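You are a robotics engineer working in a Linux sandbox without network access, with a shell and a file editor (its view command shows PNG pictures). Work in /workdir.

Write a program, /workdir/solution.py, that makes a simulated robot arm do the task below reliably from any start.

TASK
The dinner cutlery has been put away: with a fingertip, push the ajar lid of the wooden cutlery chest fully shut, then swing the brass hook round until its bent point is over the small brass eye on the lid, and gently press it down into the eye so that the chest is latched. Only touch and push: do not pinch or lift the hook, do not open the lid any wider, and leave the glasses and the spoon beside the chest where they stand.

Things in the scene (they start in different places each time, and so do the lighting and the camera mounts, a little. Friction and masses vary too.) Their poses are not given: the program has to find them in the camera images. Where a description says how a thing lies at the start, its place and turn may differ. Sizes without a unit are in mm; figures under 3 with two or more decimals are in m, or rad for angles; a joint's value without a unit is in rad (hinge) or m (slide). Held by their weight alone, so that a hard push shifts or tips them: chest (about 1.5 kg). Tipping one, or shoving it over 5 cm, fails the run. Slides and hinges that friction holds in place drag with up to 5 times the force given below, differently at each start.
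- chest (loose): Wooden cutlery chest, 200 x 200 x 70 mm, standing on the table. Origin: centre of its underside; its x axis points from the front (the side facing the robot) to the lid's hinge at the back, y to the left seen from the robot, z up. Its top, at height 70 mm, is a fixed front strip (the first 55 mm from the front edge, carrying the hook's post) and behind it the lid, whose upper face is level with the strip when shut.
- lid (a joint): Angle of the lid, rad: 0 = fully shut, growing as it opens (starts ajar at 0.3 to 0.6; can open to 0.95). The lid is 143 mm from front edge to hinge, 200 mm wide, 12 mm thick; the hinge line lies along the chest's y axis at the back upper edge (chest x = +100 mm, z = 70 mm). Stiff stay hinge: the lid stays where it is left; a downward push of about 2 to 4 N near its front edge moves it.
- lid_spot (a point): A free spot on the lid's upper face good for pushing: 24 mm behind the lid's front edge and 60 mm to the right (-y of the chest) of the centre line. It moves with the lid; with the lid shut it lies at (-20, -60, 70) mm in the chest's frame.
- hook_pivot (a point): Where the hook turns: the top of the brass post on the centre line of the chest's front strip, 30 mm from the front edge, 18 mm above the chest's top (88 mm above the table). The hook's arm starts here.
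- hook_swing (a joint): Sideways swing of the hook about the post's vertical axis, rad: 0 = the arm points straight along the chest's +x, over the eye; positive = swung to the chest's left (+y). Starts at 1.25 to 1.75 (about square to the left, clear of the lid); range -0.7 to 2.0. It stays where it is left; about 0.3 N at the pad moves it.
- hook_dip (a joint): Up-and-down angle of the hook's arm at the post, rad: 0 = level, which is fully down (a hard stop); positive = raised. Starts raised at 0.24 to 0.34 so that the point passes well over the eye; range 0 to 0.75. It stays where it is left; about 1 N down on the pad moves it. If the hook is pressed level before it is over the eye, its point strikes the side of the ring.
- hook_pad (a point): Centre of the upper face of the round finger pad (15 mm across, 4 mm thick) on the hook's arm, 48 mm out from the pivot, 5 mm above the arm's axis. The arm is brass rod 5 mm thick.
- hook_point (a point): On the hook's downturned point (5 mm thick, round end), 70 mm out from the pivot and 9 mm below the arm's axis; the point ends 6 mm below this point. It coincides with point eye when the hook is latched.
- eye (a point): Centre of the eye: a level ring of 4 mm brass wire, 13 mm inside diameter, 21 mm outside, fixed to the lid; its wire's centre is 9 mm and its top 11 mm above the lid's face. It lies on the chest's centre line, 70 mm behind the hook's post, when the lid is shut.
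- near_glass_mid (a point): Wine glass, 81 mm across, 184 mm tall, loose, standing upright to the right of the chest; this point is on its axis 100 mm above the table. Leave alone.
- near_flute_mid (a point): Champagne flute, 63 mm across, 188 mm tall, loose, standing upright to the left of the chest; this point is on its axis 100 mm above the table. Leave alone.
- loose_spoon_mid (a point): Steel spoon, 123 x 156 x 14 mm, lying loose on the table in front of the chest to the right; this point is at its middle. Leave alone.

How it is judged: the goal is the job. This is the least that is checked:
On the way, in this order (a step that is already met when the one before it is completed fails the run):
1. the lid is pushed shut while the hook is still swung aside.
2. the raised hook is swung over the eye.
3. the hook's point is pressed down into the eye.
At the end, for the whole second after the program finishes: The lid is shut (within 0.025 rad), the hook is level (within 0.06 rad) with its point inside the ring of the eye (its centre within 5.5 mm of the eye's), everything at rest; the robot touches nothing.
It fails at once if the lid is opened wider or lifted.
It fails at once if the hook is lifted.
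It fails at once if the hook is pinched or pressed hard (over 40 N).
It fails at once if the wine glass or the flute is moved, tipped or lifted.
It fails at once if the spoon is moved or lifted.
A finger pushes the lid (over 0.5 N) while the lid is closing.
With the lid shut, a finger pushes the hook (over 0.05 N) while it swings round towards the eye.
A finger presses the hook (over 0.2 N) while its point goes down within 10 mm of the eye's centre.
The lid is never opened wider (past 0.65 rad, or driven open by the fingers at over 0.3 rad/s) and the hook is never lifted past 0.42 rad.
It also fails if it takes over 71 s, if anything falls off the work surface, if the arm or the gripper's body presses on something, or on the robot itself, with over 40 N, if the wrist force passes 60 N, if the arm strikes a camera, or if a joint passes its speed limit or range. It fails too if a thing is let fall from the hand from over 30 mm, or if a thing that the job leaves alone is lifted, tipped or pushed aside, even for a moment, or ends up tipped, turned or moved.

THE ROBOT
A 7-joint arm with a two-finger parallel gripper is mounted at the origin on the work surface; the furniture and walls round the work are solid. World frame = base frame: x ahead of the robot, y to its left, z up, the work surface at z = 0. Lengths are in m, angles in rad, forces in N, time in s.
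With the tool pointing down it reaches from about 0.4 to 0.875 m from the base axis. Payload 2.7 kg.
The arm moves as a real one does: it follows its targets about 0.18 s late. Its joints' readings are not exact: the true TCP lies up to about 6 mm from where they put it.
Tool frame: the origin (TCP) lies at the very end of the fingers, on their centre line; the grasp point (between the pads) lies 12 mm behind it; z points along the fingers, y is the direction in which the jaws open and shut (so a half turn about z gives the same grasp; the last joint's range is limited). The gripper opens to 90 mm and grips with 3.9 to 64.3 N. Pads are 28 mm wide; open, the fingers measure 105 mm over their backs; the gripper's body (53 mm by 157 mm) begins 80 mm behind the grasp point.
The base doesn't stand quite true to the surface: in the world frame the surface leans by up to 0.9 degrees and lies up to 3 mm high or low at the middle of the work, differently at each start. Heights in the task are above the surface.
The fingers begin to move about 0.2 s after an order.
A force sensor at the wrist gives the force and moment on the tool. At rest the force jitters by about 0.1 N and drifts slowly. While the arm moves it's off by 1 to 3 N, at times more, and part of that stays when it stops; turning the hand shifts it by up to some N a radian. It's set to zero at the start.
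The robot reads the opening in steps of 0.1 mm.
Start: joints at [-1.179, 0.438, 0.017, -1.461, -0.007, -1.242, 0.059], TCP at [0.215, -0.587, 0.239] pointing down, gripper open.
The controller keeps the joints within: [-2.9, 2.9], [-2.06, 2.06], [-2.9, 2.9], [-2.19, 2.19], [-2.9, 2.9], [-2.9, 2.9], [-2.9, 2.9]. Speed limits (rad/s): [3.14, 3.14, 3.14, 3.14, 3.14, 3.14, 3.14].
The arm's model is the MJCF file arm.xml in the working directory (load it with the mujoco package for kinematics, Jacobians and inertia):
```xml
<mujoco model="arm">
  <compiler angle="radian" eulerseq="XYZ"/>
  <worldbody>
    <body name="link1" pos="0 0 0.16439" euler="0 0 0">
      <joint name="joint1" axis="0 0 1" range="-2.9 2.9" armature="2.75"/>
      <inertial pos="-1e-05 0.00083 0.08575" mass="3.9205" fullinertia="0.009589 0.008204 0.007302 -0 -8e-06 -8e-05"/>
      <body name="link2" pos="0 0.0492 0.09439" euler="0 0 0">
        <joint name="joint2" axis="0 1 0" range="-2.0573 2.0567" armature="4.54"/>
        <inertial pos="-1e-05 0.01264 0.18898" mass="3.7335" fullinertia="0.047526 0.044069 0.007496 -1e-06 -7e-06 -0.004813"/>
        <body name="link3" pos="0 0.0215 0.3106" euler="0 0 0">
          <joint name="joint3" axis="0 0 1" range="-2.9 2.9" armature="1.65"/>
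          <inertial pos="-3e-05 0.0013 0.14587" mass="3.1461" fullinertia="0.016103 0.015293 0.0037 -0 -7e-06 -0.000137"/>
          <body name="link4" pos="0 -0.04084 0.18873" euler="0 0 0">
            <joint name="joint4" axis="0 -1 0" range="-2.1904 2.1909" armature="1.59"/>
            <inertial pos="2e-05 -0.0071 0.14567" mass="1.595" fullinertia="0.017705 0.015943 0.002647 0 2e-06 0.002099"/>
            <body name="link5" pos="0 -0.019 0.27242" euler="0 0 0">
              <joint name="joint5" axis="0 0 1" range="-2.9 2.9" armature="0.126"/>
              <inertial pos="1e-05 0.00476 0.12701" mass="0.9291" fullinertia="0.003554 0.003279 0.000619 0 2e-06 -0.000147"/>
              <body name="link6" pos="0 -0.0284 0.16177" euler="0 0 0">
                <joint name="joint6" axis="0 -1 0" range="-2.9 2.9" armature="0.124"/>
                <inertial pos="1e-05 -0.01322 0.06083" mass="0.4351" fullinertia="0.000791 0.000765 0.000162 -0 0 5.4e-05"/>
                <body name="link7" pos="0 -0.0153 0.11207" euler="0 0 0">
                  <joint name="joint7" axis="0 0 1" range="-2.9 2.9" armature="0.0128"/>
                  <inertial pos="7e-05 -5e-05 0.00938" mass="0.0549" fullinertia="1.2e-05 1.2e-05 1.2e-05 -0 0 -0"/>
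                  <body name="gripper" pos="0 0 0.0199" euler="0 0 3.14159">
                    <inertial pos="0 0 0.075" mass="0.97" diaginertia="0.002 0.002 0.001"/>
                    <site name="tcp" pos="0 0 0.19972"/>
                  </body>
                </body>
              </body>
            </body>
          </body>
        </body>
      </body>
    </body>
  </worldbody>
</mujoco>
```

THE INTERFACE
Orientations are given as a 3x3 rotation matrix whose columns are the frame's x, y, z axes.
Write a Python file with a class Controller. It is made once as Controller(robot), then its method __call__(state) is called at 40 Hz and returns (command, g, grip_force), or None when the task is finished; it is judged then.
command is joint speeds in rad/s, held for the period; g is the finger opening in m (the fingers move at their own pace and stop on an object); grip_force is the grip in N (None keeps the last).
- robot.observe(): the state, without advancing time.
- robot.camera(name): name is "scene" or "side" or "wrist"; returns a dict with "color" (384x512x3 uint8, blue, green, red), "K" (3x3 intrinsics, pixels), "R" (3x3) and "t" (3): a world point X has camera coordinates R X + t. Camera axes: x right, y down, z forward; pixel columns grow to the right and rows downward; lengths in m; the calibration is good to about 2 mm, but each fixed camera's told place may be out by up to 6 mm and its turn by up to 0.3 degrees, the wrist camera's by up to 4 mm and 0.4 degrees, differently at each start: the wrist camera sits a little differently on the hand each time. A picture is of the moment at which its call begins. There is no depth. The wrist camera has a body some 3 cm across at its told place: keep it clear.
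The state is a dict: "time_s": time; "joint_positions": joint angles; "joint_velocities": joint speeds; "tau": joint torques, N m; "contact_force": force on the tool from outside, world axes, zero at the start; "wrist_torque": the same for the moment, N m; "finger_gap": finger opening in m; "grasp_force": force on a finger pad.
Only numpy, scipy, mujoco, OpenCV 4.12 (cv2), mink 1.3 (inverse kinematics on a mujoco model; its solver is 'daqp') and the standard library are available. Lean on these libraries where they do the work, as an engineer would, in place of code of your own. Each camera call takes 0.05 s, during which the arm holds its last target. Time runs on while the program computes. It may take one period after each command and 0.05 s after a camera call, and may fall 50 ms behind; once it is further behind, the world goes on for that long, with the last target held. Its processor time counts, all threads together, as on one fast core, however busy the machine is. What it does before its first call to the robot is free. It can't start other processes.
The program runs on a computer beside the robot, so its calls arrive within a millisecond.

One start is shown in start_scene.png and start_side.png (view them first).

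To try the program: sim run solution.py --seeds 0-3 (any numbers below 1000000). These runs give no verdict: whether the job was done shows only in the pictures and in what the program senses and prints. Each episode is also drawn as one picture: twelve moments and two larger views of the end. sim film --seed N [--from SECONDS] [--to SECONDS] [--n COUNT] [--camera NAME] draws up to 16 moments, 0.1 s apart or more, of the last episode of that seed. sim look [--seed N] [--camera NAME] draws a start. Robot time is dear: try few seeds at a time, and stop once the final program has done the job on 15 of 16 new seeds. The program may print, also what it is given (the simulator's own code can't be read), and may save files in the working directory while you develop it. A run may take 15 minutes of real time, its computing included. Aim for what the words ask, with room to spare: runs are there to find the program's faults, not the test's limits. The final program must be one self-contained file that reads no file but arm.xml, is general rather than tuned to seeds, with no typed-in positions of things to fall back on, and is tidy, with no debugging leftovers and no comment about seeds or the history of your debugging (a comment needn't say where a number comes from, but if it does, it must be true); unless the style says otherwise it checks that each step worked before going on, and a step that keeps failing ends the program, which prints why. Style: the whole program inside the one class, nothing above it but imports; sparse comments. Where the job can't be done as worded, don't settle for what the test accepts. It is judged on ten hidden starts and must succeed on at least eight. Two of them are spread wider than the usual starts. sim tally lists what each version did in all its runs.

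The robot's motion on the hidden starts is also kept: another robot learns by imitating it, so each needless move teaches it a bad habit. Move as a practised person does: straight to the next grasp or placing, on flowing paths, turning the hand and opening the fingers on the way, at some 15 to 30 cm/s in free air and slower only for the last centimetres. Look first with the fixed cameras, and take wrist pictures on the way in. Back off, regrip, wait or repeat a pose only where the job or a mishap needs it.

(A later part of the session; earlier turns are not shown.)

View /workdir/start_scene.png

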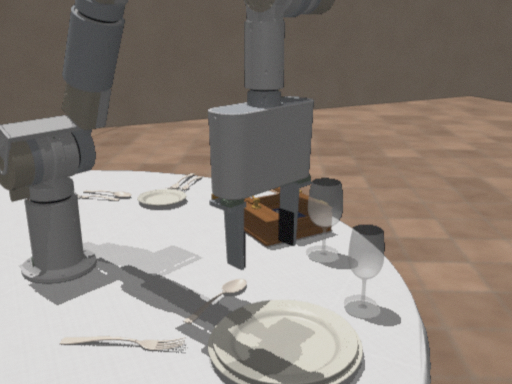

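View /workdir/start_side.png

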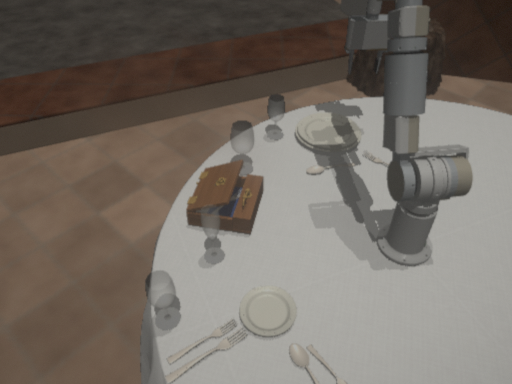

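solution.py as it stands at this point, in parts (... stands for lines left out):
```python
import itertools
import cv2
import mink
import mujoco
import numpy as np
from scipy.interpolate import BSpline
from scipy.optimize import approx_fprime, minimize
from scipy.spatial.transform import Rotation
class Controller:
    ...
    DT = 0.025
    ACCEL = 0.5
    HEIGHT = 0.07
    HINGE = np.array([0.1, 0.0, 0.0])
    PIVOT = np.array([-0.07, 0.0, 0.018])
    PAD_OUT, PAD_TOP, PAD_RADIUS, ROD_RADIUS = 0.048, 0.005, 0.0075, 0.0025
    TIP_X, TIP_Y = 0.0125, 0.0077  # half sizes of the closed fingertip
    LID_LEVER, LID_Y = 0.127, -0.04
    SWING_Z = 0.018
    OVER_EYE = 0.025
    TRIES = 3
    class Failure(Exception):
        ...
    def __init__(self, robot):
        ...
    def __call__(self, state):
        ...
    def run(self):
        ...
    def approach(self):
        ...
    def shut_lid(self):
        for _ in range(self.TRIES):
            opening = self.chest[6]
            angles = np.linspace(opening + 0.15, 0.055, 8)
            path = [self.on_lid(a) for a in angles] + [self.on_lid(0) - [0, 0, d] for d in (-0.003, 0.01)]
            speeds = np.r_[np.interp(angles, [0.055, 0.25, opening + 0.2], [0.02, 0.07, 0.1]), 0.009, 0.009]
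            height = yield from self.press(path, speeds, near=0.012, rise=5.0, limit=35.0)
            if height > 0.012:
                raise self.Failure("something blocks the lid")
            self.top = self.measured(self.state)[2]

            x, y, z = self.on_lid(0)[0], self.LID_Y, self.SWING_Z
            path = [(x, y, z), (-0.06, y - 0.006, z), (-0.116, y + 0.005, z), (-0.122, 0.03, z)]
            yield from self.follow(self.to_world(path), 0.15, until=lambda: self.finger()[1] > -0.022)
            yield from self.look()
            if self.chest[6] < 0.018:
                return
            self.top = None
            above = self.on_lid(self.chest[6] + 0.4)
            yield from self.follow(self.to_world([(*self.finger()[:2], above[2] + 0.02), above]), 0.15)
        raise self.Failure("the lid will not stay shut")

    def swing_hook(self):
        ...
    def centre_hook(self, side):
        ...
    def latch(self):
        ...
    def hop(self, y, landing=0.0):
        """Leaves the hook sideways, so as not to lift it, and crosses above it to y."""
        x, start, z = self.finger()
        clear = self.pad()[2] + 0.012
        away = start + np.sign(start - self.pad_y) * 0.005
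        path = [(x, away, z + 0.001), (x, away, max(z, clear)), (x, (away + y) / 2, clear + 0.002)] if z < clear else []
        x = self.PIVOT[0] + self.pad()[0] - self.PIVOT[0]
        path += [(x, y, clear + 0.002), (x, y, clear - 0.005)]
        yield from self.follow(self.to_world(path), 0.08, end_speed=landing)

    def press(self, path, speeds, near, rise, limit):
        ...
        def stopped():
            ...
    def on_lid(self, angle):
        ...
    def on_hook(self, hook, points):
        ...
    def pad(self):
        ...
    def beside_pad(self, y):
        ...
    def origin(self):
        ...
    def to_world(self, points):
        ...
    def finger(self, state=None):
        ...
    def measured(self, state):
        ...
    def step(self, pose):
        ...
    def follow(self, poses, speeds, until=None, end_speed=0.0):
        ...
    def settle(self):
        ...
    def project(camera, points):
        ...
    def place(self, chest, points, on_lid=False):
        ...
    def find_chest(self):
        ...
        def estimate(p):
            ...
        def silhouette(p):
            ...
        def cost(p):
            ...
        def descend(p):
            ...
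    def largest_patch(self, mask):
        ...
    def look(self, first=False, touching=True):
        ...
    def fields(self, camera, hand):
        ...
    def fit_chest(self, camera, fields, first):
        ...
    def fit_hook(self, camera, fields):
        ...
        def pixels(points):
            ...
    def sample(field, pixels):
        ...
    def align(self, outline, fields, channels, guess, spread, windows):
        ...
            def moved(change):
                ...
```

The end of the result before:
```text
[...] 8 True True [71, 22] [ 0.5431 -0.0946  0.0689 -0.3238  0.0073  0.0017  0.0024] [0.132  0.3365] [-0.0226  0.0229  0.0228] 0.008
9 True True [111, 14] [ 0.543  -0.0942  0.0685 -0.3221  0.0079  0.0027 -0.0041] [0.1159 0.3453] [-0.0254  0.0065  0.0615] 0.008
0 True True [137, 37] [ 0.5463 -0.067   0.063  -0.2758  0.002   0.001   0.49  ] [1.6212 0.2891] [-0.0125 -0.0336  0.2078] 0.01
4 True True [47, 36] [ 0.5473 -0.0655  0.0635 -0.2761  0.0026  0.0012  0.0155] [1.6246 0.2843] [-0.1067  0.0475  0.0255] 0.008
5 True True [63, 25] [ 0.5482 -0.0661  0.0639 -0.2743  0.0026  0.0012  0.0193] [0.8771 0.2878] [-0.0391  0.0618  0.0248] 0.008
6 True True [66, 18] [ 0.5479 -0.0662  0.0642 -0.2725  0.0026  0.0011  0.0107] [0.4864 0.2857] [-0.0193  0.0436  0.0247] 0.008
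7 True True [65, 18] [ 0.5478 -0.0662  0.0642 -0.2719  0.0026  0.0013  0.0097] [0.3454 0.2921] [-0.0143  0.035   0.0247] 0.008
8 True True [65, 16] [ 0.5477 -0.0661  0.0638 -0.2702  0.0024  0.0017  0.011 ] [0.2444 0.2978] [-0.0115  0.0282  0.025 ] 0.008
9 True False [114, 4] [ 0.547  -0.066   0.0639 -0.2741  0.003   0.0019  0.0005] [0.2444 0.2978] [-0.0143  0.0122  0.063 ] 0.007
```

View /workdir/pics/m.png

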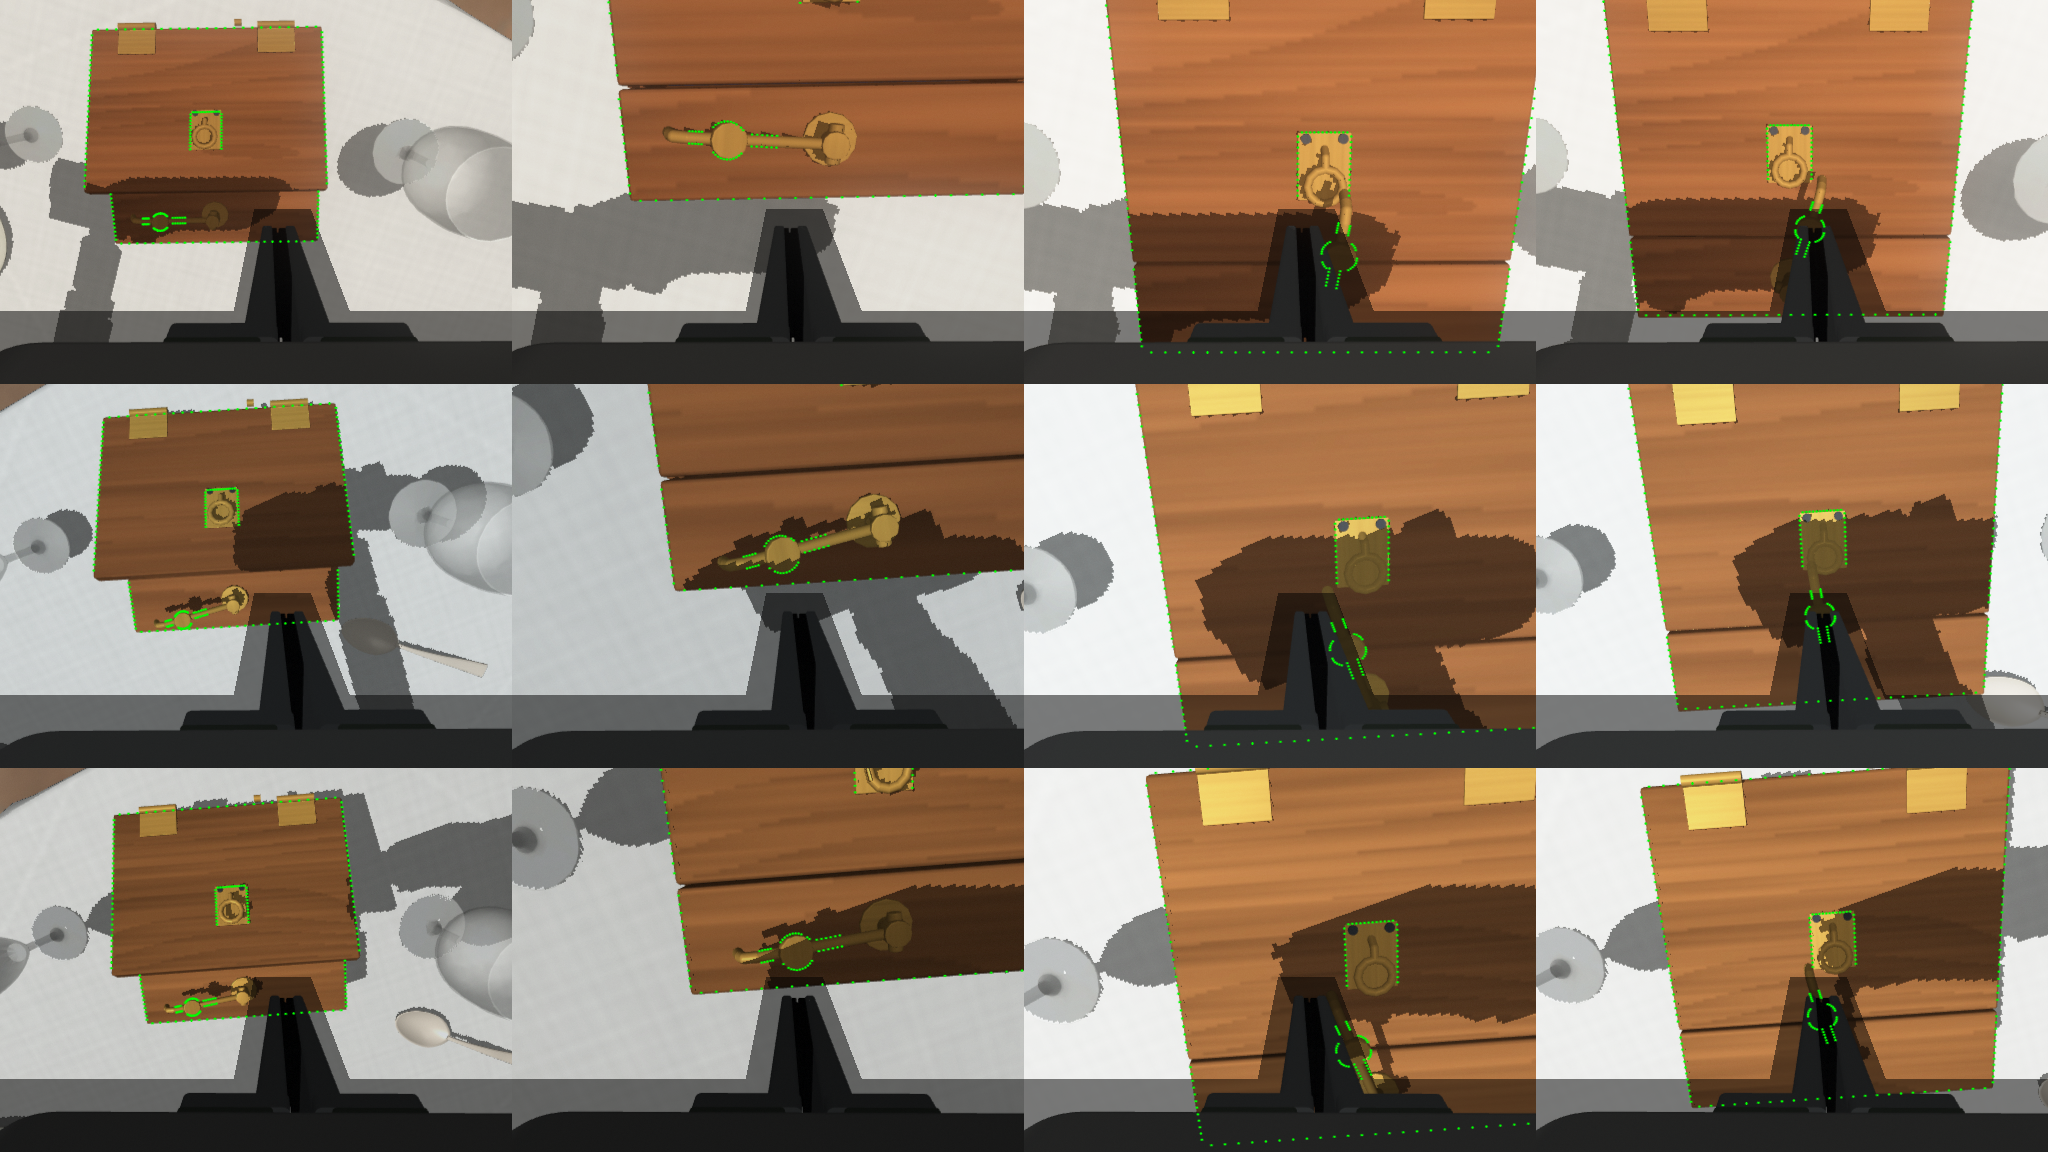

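```bash
cd /workdir; python3 - <<'E'
s=open('solution.py').read()
s=s.replace("x = self.PIVOT[0] + self.pad()[0] - self.PIVOT[0]","x = self.pad()[0]")
s=s.replace("until=lambda: self.finger()[1] > -0.022","until=lambda: self.finger()[1] > -0.015")
open('solution.py','w').write(s)
E
cat > dev/wrap.txt <<'E'


import pickle, time
_Base = Controller
class Controller(_Base):
    def __init__(s, robot):
        super().__init__(robot); s.log=[]; s.pics=[]; s.o=[]; s.m=[]
        np.set_printoptions(precision=4,suppress=True,linewidth=200)
    def __call__(s, st):
        r=super().__call__(st)
        if hasattr(s,'chest'):
            s.log.append(np.r_[st['time_s'],s.pose[:3],s.measured(st)[:3],st['contact_force'],s.finger(),np.zeros(7) if r is None else r[0]])
        if r is None:
            s.pics.append((s.robot.camera('wrist'),[],st))
            name='%.3f_%.3f'%tuple(s.c0[:2]);print('file',name)
            pickle.dump((np.array(s.log),s.pics,s.chest),open('/workdir/data/run_%s.pkl'%name,'wb'))
        return r
    def find_chest(s):
        super().find_chest(); s.c0=s.chest.copy(); print('coarse',s.chest)
    def align(s,outline,*a):
        e,m=super().align(outline,*a);s.o.append(np.split(outline(e),2)[0]);s.m.append(int(m));return e,m
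    def fields(s,c,h):
        s.o=[];s.pics.append((c,s.o,s.state));return super().fields(c,h)
    def look(s,*a,**k):
        s.m=[];yield from super().look(*a,**k)
        print('look %.2f'%s.state['time_s'],s.m,s.chest,s.hook,'fing',(s.finger()*1e3).round(1),'pad_y %.1f'%(getattr(s,'pad_y',0)*1e3))
    def press(s,*a,**k):
        h=yield from super().press(*a,**k);print('press %.2f h %.1f'%(s.state['time_s'],h*1e3),np.round(s.forces[-24::2],1));return h
E
cat > dev/go.sh <<'E'
cd /workdir; rm -f data/run_*; cat solution.py dev/wrap.txt > dev/dbg.py; sim run dev/dbg.py --seeds $1
E
cat > dev/view.py <<'E'
import pickle,cv2,numpy as np,glob,sys
rows=[]
for f in sorted(glob.glob('data/run_*')):
    L,P,ch=pickle.load(open(f,'rb'));r=[]
    for c,o,_ in P[:2]+P[2:][-4:]:
        im=c['color'].copy()
        for a in o:
            for u in a:cv2.circle(im,tuple((u*16).astype(int)),8,(0,255,0),-1,cv2.LINE_AA,4)
        r.append(cv2.resize(im,(400,300),interpolation=cv2.INTER_AREA) if len(r)<2 else cv2.resize(im[70:300,170:400] if len(o) and c is not P[-2][0] else im[90:250,190:350],(300,300),interpolation=cv2.INTER_CUBIC))
    r=np.hstack(r);r=np.pad(r,((0,0),(0,2000-r.shape[1]),(0,0)));cv2.putText(r,f[9:-4],(5,290),0,.6,(0,255,255),2);rows.append(r)
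for i in range(0,len(rows),4):cv2.imwrite(f'pics/v{i//4}.png',np.vstack(rows[i:i+4]))
E
sh dev/go.sh 0-2; python3 dev/view.py
```

View /workdir/pics/v0.png

```text
seed 0: ran (14.77 s)
  peaks (forces smoothed over 0.04 s; joint_speed as a share of its limit): {'wrist_N': 17.06, 'joint_speed': 0.17}
  printed:
    coarse [ 0.5388 -0.0953  0.07   -0.3736  0.      0.      0.5408]
    look 2.42 [128] [ 0.5408 -0.0936  0.0683 -0.3247  0.0057  0.0002  0.5499] [1.5  0.29] fing [  0.2 -71.9 187.7] pad_y -56.7
    press 5.30 h 1.1 [ 6.7  6.7  6.3  6.5  6.7  6.5  6.4  6.3  6.4  6.5  6.8 12.9]
    look 6.60 [68, 41] [ 0.5424 -0.093   0.0691 -0.3208  0.0063  0.0009 -0.0028] [1.7168 0.2891] fing [-112.4  -15.1   18.8] pad_y 0.1
    look 8.43 [68, 20] [ 0.5434 -0.0948  0.0693 -0.3234  0.0061  0.0009  0.0015] [0.3764 0.3031] fing [-32.9  33.8  18.8] pad_y 18.6
    look 8.80 [67, 19] [ 0.5432 -0.0947  0.0692 -0.3245  0.0061  0.0007  0.0016] [0.1281 0.317 ] fing [-25.6  23.2  18.7] pad_y 8.0
    look 9.18 [76, 18] [ 0.5431 -0.0946  0.0691 -0.3247  0.007   0.0002 -0.0014] [0.009  0.3274] fing [-23.3  17.8  18.7] pad_y 2.6
    press 12.22 h 22.9 [4.1 3.8 3.8 3.8 3.8 3.7 3.6 3.7 3.5 3.9 5.7 6.9]
    look 13.12 [113, 40] [ 0.5421 -0.0938  0.0687 -0.322   0.0074  0.001  -0.0042] [ 0.0048 -0.0015] fing [-51.    1.8  75.8] pad_y 2.6
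    file 0.539_-0.095
seed 1: ran (15.12 s)
  peaks (forces smoothed over 0.04 s; joint_speed as a share of its limit): {'wrist_N': 17.16, 'joint_speed': 0.17}
  printed:
    coarse [0.5398 0.0543 0.07   0.3209 0.     0.     0.3   ]
    look 3.17 [131] [0.5337 0.0659 0.0645 0.3278 0.0004 0.0066 0.3979] [1.5  0.29] fing [ -6.5 -82.2 185.9] pad_y -67.0
    press 5.88 h 2.1 [ 7.1  7.   6.6  6.7  6.9  7.   6.7  6.6  6.6  6.7  6.9 10.3]
    look 7.20 [68, 40] [ 0.5347  0.068   0.0655  0.3328  0.0011  0.0075 -0.0026] [1.4652 0.287 ] fing [-114.6  -14.2   18.8] pad_y 1.0
    look 9.03 [67, 14] [0.5365 0.0672 0.0656 0.3277 0.001  0.0075 0.0023] [0.4712 0.2934] fing [-32.7  33.8  18.6] pad_y 18.6
    look 9.50 [72, 17] [ 0.5363  0.0671  0.0656  0.3269  0.0008  0.0077 -0.0001] [0.1209 0.3004] fing [-24.5  19.5  18.7] pad_y 4.3
    look 9.85 [78, 16] [ 0.5363  0.0672  0.0656  0.3264  0.0009  0.0079 -0.0014] [0.     0.3114] fing [-23.3  14.3  18.7] pad_y -0.9
    press 12.57 h 23.0 [1.  1.1 0.8 1.  1.2 1.2 1.4 1.1 1.5 1.5 2.7 4. ]
    look 13.47 [111, 39] [ 0.5352  0.067   0.0653  0.33    0.0014  0.0088 -0.0068] [ 0.0027 -0.0021] fing [-51.2  -1.2  75.8] pad_y -0.9
    file 0.540_0.054
seed 2: ran (14.57 s)
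  peaks (forces smoothed over 0.04 s; joint_speed as a share of its limit): {'wrist_N': 18.72, 'joint_speed': 0.17}
  printed:
    coarse [ 0.5578 -0.0626  0.07   -0.3079  0.      0.      0.4559]
    look 2.58 [128] [ 0.5464 -0.0664  0.0625 -0.2756  0.0028  0.0008  0.4868] [1.5  0.29] fing [  7.1 -60.4 191.7] pad_y -45.2
    press 5.22 h 3.9 [ 7.4  7.5  7.   6.8  6.6  6.9  6.7  6.3  6.9  6.7  6.9 12.6]
    look 6.53 [67, 33] [ 0.5472 -0.0646  0.0639 -0.2718  0.0031  0.0015  0.0042] [1.6198 0.2883] fing [-111.3  -16.4   18.7] pad_y -1.2
    look 8.35 [65, 26] [ 0.5481 -0.0665  0.0644 -0.2744  0.0033  0.0015  0.008 ] [0.3939 0.2858] fing [-33.   34.3  18.7] pad_y 19.1
    look 8.75 [67, 21] [ 0.548  -0.0664  0.0644 -0.2744  0.0037  0.0012  0.0045] [0.1262 0.2865] fing [-25.2  22.7  18.7] pad_y 7.5
    look 9.12 [76, 19] [ 0.5479 -0.0662  0.0645 -0.2751  0.0048  0.0007 -0.0014] [0.0025 0.2878] fing [-23.3  17.1  18.7] pad_y 1.9
    press 12.03 h 23.1 [4.6 4.2 4.5 4.3 4.4 4.3 4.5 4.5 4.6 4.8 6.5 7.4]
    look 12.93 [113, 36] [ 0.5472 -0.0662  0.0644 -0.2743  0.0049  0.0011 -0.0031] [0.0005 0.0028] fing [-51.5   1.6  75.8] pad_y 1.9
    file 0.558_-0.063
seed 0 drawn, picture: /workdir/pics/film_18_0.png
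seed 1 drawn, picture: /workdir/pics/film_18_1.png
seed 2 drawn, picture: /workdir/pics/film_18_2.png
3 run
```

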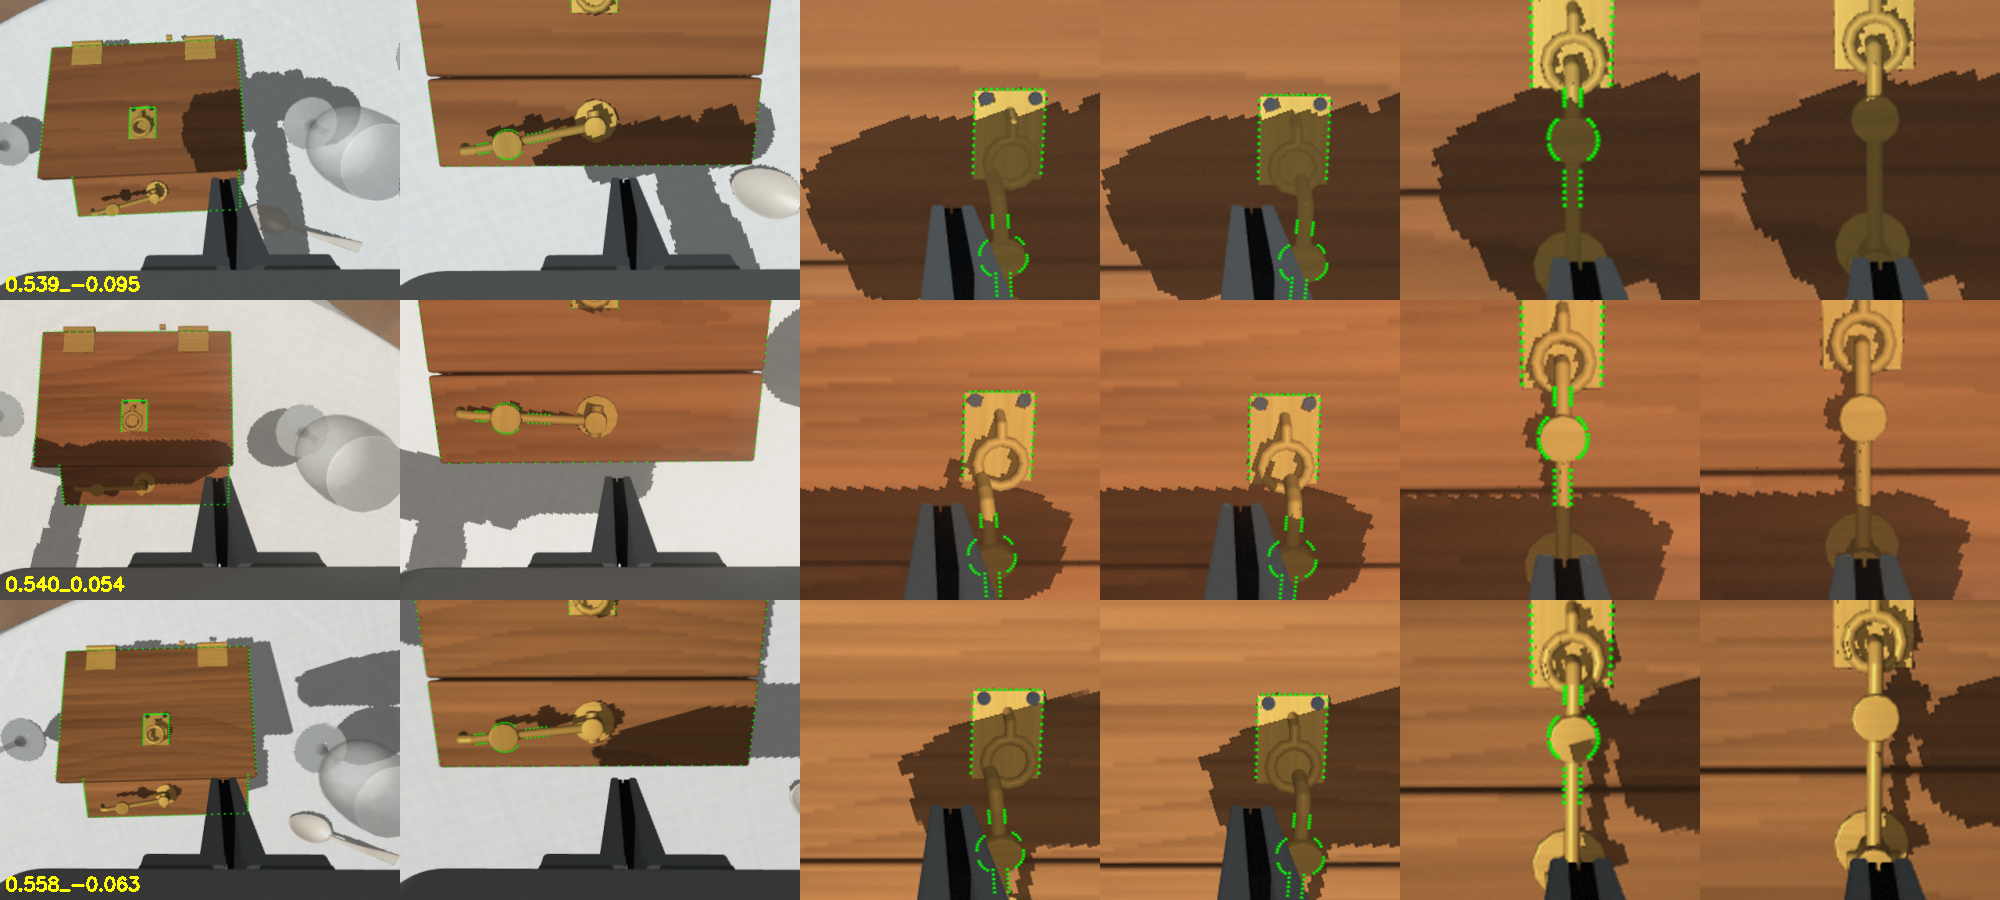

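```bash
cd /workdir; cat > dev/prof.py <<'E'
import pickle,glob,sys,numpy as np
np.set_printoptions(precision=1,suppress=True,linewidth=200)
L,P,ch=pickle.load(open(sorted(glob.glob('data/run_*'))[int(sys.argv[1])],'rb'))
for i in range(2,len(L)-2,5):
    r=L[i];print('%.2f'%r[0],r[10:13]*1e3,'v %.0f'%(1e3*np.linalg.norm(L[i+2,4:7]-L[i-2,4:7])/(L[i+2,0]-L[i-2,0])),r[7:10],np.round(r[13:]*100).astype(int))
print('max dcmd',np.abs(np.diff(L[:,13:],axis=0)).max(0)*100, 'dt',np.unique(np.diff(L[:,0]).round(3),return_counts=True)[1],np.diff(L[:,0]).max()*1e3)
E
python3 dev/prof.py 0
```

View /workdir/pics/film_18_0.png

```text
0.10 [-122.5 -575.6  167.6] v 0 [-0. -0.  0.] [ 5 -3  0 -4  0  1 -4]
0.23 [-122.5 -575.6  167.9] v 15 [-0.2 -0.  -0.2] [ 15  -9   0 -11   0   2 -10]
0.35 [-119.6 -572.4  170.6] v 72 [-0.4  0.7  0.9] [ 24 -14   0 -17   0   3 -15]
0.47 [-114.9 -559.7  171.5] v 142 [ 0.1 -0.7 -0.2] [ 35 -18   0 -21   0   3 -20]
0.60 [-107.4 -539.6  172.8] v 202 [-1.7 -0.4 -0.2] [ 46 -21   0 -24   0   3 -22]
0.72 [ -97.  -513.   175.4] v 256 [-2.2 -1.8 -0.2] [ 50 -19   0 -20   0   1 -20]
0.85 [ -84.6 -481.1  178.8] v 287 [-0.6 -1.6  0.2] [ 51 -16   0 -16   0   0 -16]
0.97 [ -72.  -446.9  182.1] v 295 [-2.7 -0.8 -0.7] [ 52 -13   0 -12   0  -1 -12]
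1.10 [ -59.5 -412.2  185.4] v 295 [-0.9 -0.1 -0.4] [ 53 -10   0  -8   0  -2  -8]
1.23 [ -47.3 -377.6  188.5] v 294 [-0.8  0.3 -0.2] [53 -7  0 -5  0 -3 -4]
1.35 [ -35.2 -343.1  191.4] v 292 [-2.2  1.3 -2.1] [53 -5  0 -2  0 -3  1]
1.48 [ -23.7 -308.7  194.1] v 290 [-1.  -0.1  0.6] [52 -3  0  0  0 -3  7]
1.60 [ -14.2 -273.9  196.5] v 287 [-1.6  0.9  0.7] [51 -2  0  1  0 -3 14]
1.73 [  -5.9 -239.3  198.6] v 282 [-0.9  0.6 -0.4] [50 -1  0  0  0 -2 26]
1.85 [   0.3 -205.   199.9] v 276 [-1.  -0.8 -0.6] [48 -3  0 -4  0  1 45]
1.98 [   4.7 -171.3  201.1] v 268 [-1.9 -1.4 -0.1] [46  1  0 -6  0  7 46]
2.10 [   5.8 -138.6  200.9] v 256 [-2.1 -0.3  1.3] [39  6  0 -9  0 15 39]
2.23 [   4.6 -108.2  197.7] v 231 [-2.6 -0.6  0.5] [ 29  10   0 -13   0  23  29]
2.35 [  4.8 -82.1 192.4] v 196 [-1.8  0.2 -0.1] [ 17  12   0 -16   0  28  18]
2.52 [  0.4 -59.6 175.5] v 161 [-2.9 -0.2 -0.4] [ 10  14   0 -14   0  29   7]
2.65 [  1.  -51.1 160.9] v 135 [-1.6 -0.4  0.4] [  4  17   0 -11   0  28  -3]
2.77 [  2.8 -45.3 144.3] v 144 [-1.1  0.3 -1.3] [ 0 18  0 -8  0 25 -9]
2.90 [  5.4 -42.  127.1] v 136 [-1.6 -0.9  0.4] [-1 16  0 -6  0 23 -9]
3.02 [  8.7 -40.8 111.3] v 123 [-2.2 -1.4  1.3] [ 0 12  0 -7  0 19 -7]
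3.15 [ 11.6 -40.3  97.3] v 104 [-1.7 -0.4 -0.4] [ 0  6  0 -8  0 14 -3]
3.27 [ 12.8 -40.   86.1] v 74 [-1.6 -0.6  0.2] [  1   0   0 -16   0  16   1]
3.40 [ 11.5 -40.1  78.4] v 61 [-2.2 -1.1  0.5] [  1   1   0 -19   0  21   1]
3.52 [  7.2 -39.9  70.7] v 77 [-1.5 -0.5 -0.4] [  1   3   0 -17   0  20   1]
3.65 [  2.9 -39.7  62.9] v 72 [-3.2 -1.2  8.1] [  1   5   0 -14   0  19   1]
3.77 [ -1.5 -39.6  54.1] v 81 [-2.7 -1.   8.6] [  1   6   0 -12   0  17   1]
3.90 [ -5.4 -39.5  44.9] v 77 [-2.7 -0.7  7.1] [ 0  6  0 -9  0 16  1]
4.03 [ -8.3 -39.4  36.2] v 70 [-3.2  0.6  7.7] [ 0  6  0 -7  0 12  0]
4.15 [-10.4 -39.3  28.2] v 60 [-2.5 -0.5  7. ] [ 0  5  0 -4  0  9  0]
4.28 [-11.7 -39.2  21.7] v 48 [-2.3 -0.1  7.4] [ 0  4  0 -3  0  7  0]
4.40 [-12.4 -39.1  16.5] v 37 [-3.   0.4  6.8] [ 0  3  0 -2  0  5  0]
4.53 [-12.9 -39.1  12.4] v 28 [-2.2  0.6  6.5] [ 0  2  0 -2  0  4  0]
4.65 [-13.2 -39.1   9.3] v 21 [-2.2  0.2  6.5] [ 0  2  0 -1  0  3  0]
4.78 [-13.3 -39.    7. ] v 16 [-2.6 -0.1  6.7] [ 0  2  0 -1  0  3  0]
4.90 [-13.4 -39.    5.2] v 13 [-2.3  0.   6.7] [ 0  2  0 -1  0  2  0]
5.03 [-13.5 -39.    3.7] v 12 [-2.4  0.2  6.4] [ 0  2  0 -1  0  2  0]
5.15 [-13.5 -39.    2.3] v 11 [-3.   0.1  6.3] [ 0  1  0 -1  0  2  0]
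5.28 [-13.5 -39.    1.2] v 4 [-3.6  0.5 12.9] [ 0  1  0 -1  0  2  0]
5.40 [-13.4 -38.9  -0.1] v 0 [-5.   1.  16.8] [  0 -12   0   6   0 -18   0]
5.53 [-13.5 -38.9   0. ] v 10 [-1.6 -0.1 12. ] [  0 -10   0  -2   0  -8   0]
5.65 [-17.3 -39.5   2.5] v 51 [-2.6 -0.5  0. ] [  0 -18   0 -20   0   3   0]
5.78 [-18.3 -39.7  10.7] v 72 [-1.1 -1.3  0.5] [  0 -23   0 -37   0  14   0]
5.90 [-28.8 -41.3  16.5] v 145 [-1.2 -2.   1.2] [  5 -23   0 -37   0  14   5]
6.03 [-47.4 -43.4  18. ] v 143 [-1.9 -0.2  1. ] [  8 -22   0 -35   0  12   8]
6.15 [-65.5 -43.2  18.6] v 144 [-2.6 -0.4  0.7] [ 11 -17   0 -25   0   9  10]
6.28 [-82.5 -41.3  18.7] v 125 [-3.5 -0.9  0. ] [ 24 -12   0 -18   0   6  24]
6.40 [-95.8 -35.7  18.8] v 117 [-2.5 -0.8 -0.6] [34 -6  0 -9  0  3 34]
6.53 [-106.3  -23.8   18.8] v 136 [-3.2 -1.8 -0.1] [30 -1  0 -1  0  0 30]
6.70 [-116.5   -3.    18.8] v 118 [-0.8 -0.2  0.8] [30  2  0  3  0 -1 30]
6.83 [-119.4    9.    18.7] v 105 [-1.3 -1.1  0.2] [22  5  0  7  0 -2 20]
6.95 [-122.4   22.    18.7] v 100 [-2.2 -0.3  0.5] [12 13  0 19  0 -6 11]
7.08 [-120.4   34.1   19.7] v 110 [-2.7 -0.3  0.6] [ 4 18  0 27  0 -9  4]
7.20 [-111.1   44.5   20.1] v 113 [-2.6 -0.3  0.3] [ 0 14  0 22  0 -8  0]
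7.33 [-99.7  51.8  19.4] v 98 [-1.3  0.1  0.1] [-5 14  0 22  0 -8 -5]
7.45 [-89.5  55.8  18.6] v 85 [-3.7  0.3  0.2] [-7 12  0 19  0 -7 -7]
7.58 [-79.2  59.   18.4] v 86 [-2.4  0.8 -0.7] [-8 10  0 16  0 -6 -8]
7.70 [-68.7  58.5  18.5] v 82 [-2.8  0.9 -0.6] [-9  8  0 13  0 -5 -9]
7.83 [-59.3  55.6  18.6] v 76 [-2.1  1.2 -0.6] [-10   7   0  11   0  -4 -10]
7.95 [-50.8  51.7  18.8] v 70 [-1.9  1.2 -0.3] [-10   5   0   8   0  -3 -10]
8.07 [-44.4  46.8  18.7] v 61 [-1.8  1.5 -0.7] [-9  4  0  6  0 -2 -9]
8.20 [-39.   41.4  18.6] v 59 [-2.7  0.9 -0.4] [-9  3  0  5  0 -2 -9]
8.32 [-34.5  36.3  18.7] v 52 [-2.4 -0.4  0.4] [-7  3  0  5  0 -2 -7]
8.50 [-30.8  31.2  18.8] v 41 [-2.4  0.4  0. ] [-7  2  0  4  0 -1 -7]
8.62 [-28.5  28.1  18.7] v 30 [-2.4 -0.1 -0.3] [-6  1  0  2  0 -1 -5]
8.75 [-26.4  24.7  18.7] v 32 [-1.9  0.8  0.2] [-5  1  0  1  0  0 -4]
8.93 [-24.2  20.1  18.7] v 21 [-2.8  0.5  0.3] [0 0 0 0 0 0 0]
9.05 [-23.6  18.4  18.7] v 8 [-2.8  0.3  0.1] [0 0 0 0 0 0 0]
9.18 [-23.3  17.8  18.7] v 1 [-2.6  0.6 -0. ] [ 2  0  0  1  0 -1  2]
9.35 [-23.1  17.8  18.8] v 4 [-2.3  0.4 -0.3] [  5  -8   0   7   0 -15   5]
9.47 [-23.1  17.8  20. ] v 16 [-1.9 -0.3 -0.1] [  1 -11   0   7   0 -18   0]
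9.60 [-23.4  18.7  24.5] v 66 [-1.1 -1.   0.6] [ -2 -11   0   7   0 -17  -2]
9.72 [-22.8  20.2  35. ] v 91 [-2.3 -0.4 -0.8] [-6 -6  0  2  0 -8 -6]
9.85 [-22.3  20.3  45.4] v 66 [-2.1 -0.6  0.8] [-14  -5   0  -5   0   0 -14]
9.97 [-22.6  18.4  51. ] v 51 [-3.   0.3 -0.1] [-8 -1  0 -7  0  6 -8]
10.10 [-21.   11.8  54. ] v 55 [-1.2 -0.5  0.3] [-1  6  0 -5  0 10 -1]
10.22 [-23.5   5.7  52. ] v 48 [-3.1 -0.1  0.3] [ 0  3  0 -1  0  4  0]
10.35 [-24.4   3.3  49.4] v 16 [-2.1 -0.9 -0.3] [ 0  3  0 -1  0  4  0]
10.47 [-24.1   2.8  47.5] v 25 [-1.8 -0.4  0.4] [ 0  3  0 -1  0  4  0]
10.60 [-24.3   2.6  43.8] v 31 [-1.7 -0.7  0.2] [ 0  3  0 -1  0  4  0]
10.72 [-24.5   2.7  40.2] v 26 [-1.8 -0.8  0.3] [ 0  3  0 -1  0  4  0]
10.85 [-24.    2.8  37.7] v 18 [-2.5 -0.9  3.1] [ 0  3  0 -1  0  3  0]
10.97 [-23.4   2.8  35.5] v 18 [-1.3 -1.3  3.6] [ 0  2  0 -1  0  3  0]
11.10 [-22.8   2.9  33.4] v 16 [-0.2 -2.   3.6] [ 0  2  0 -1  0  3  0]
11.22 [-22.4   2.9  31.5] v 15 [ 0.8 -1.9  4. ] [ 0  2  0 -1  0  3  0]
11.35 [-22.4   2.9  29.7] v 15 [ 1.1 -1.9  4. ] [ 0  1  0 -1  0  2  0]
11.47 [-22.9   2.8  27.9] v 13 [ 1.2 -1.2  3.1] [ 0  1  0 -1  0  2  0]
11.60 [-23.1   2.8  26.6] v 9 [ 1.3 -1.2  3.7] [ 0  1  0 -1  0  1  0]
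11.72 [-23.2   2.8  25.6] v 7 [ 1.5 -1.3  4. ] [0 1 0 0 0 1 0]
11.85 [-23.2   2.8  24.8] v 6 [ 1.2 -1.4  3.8] [0 1 0 0 0 1 0]
11.97 [-23.2   2.8  24.1] v 6 [ 1.8 -1.5  3.7] [0 1 0 0 0 1 0]
12.10 [-23.3   2.8  23.3] v 5 [ 1.4 -1.3  3.9] [0 1 0 0 0 1 0]
12.22 [-23.2   2.8  22.9] v 2 [ 0.5 -1.   7.4] [ 0 -6  0  3  0 -9  0]
12.35 [-23.2   2.8  22.8] v 0 [ 0.3 -1.   8.3] [  0 -14   0   9   0 -23   0]
12.47 [-24.4   2.6  23.3] v 53 [ 0.6 -0.2  2.8] [  1 -13   0   3   0 -16   0]
12.60 [-30.4   1.1  29.4] v 88 [-2.   0.5 -0.2] [  3 -24   0 -10   1 -15   3]
12.72 [-30.7   0.9  43.5] v 124 [-1.8 -0.9  0.3] [  4 -23   0 -13   1 -10   3]
12.85 [-33.    1.   59.4] v 119 [-2.1 -0.6  0.7] [  3 -16   0 -10   0  -7   3]
12.97 [-41.9   1.2  69.6] v 101 [-1.4 -1.4  0.9] [  2 -10   0  -6   0  -4   2]
13.10 [-50.9   2.   75. ] v 57 [-1.9  0.2 -0.1] [ 0 -2  0 -1  0 -1  0]
13.28 [-55.6   2.3  78.4] v 17 [-2.3 -0.3 -0.4] [0 0 0 0 0 0 0]
max dcmd [ 3.6  7.8  0.   5.   0.7 11.4  4.8] dt [516   7] 75.00000000000017
```

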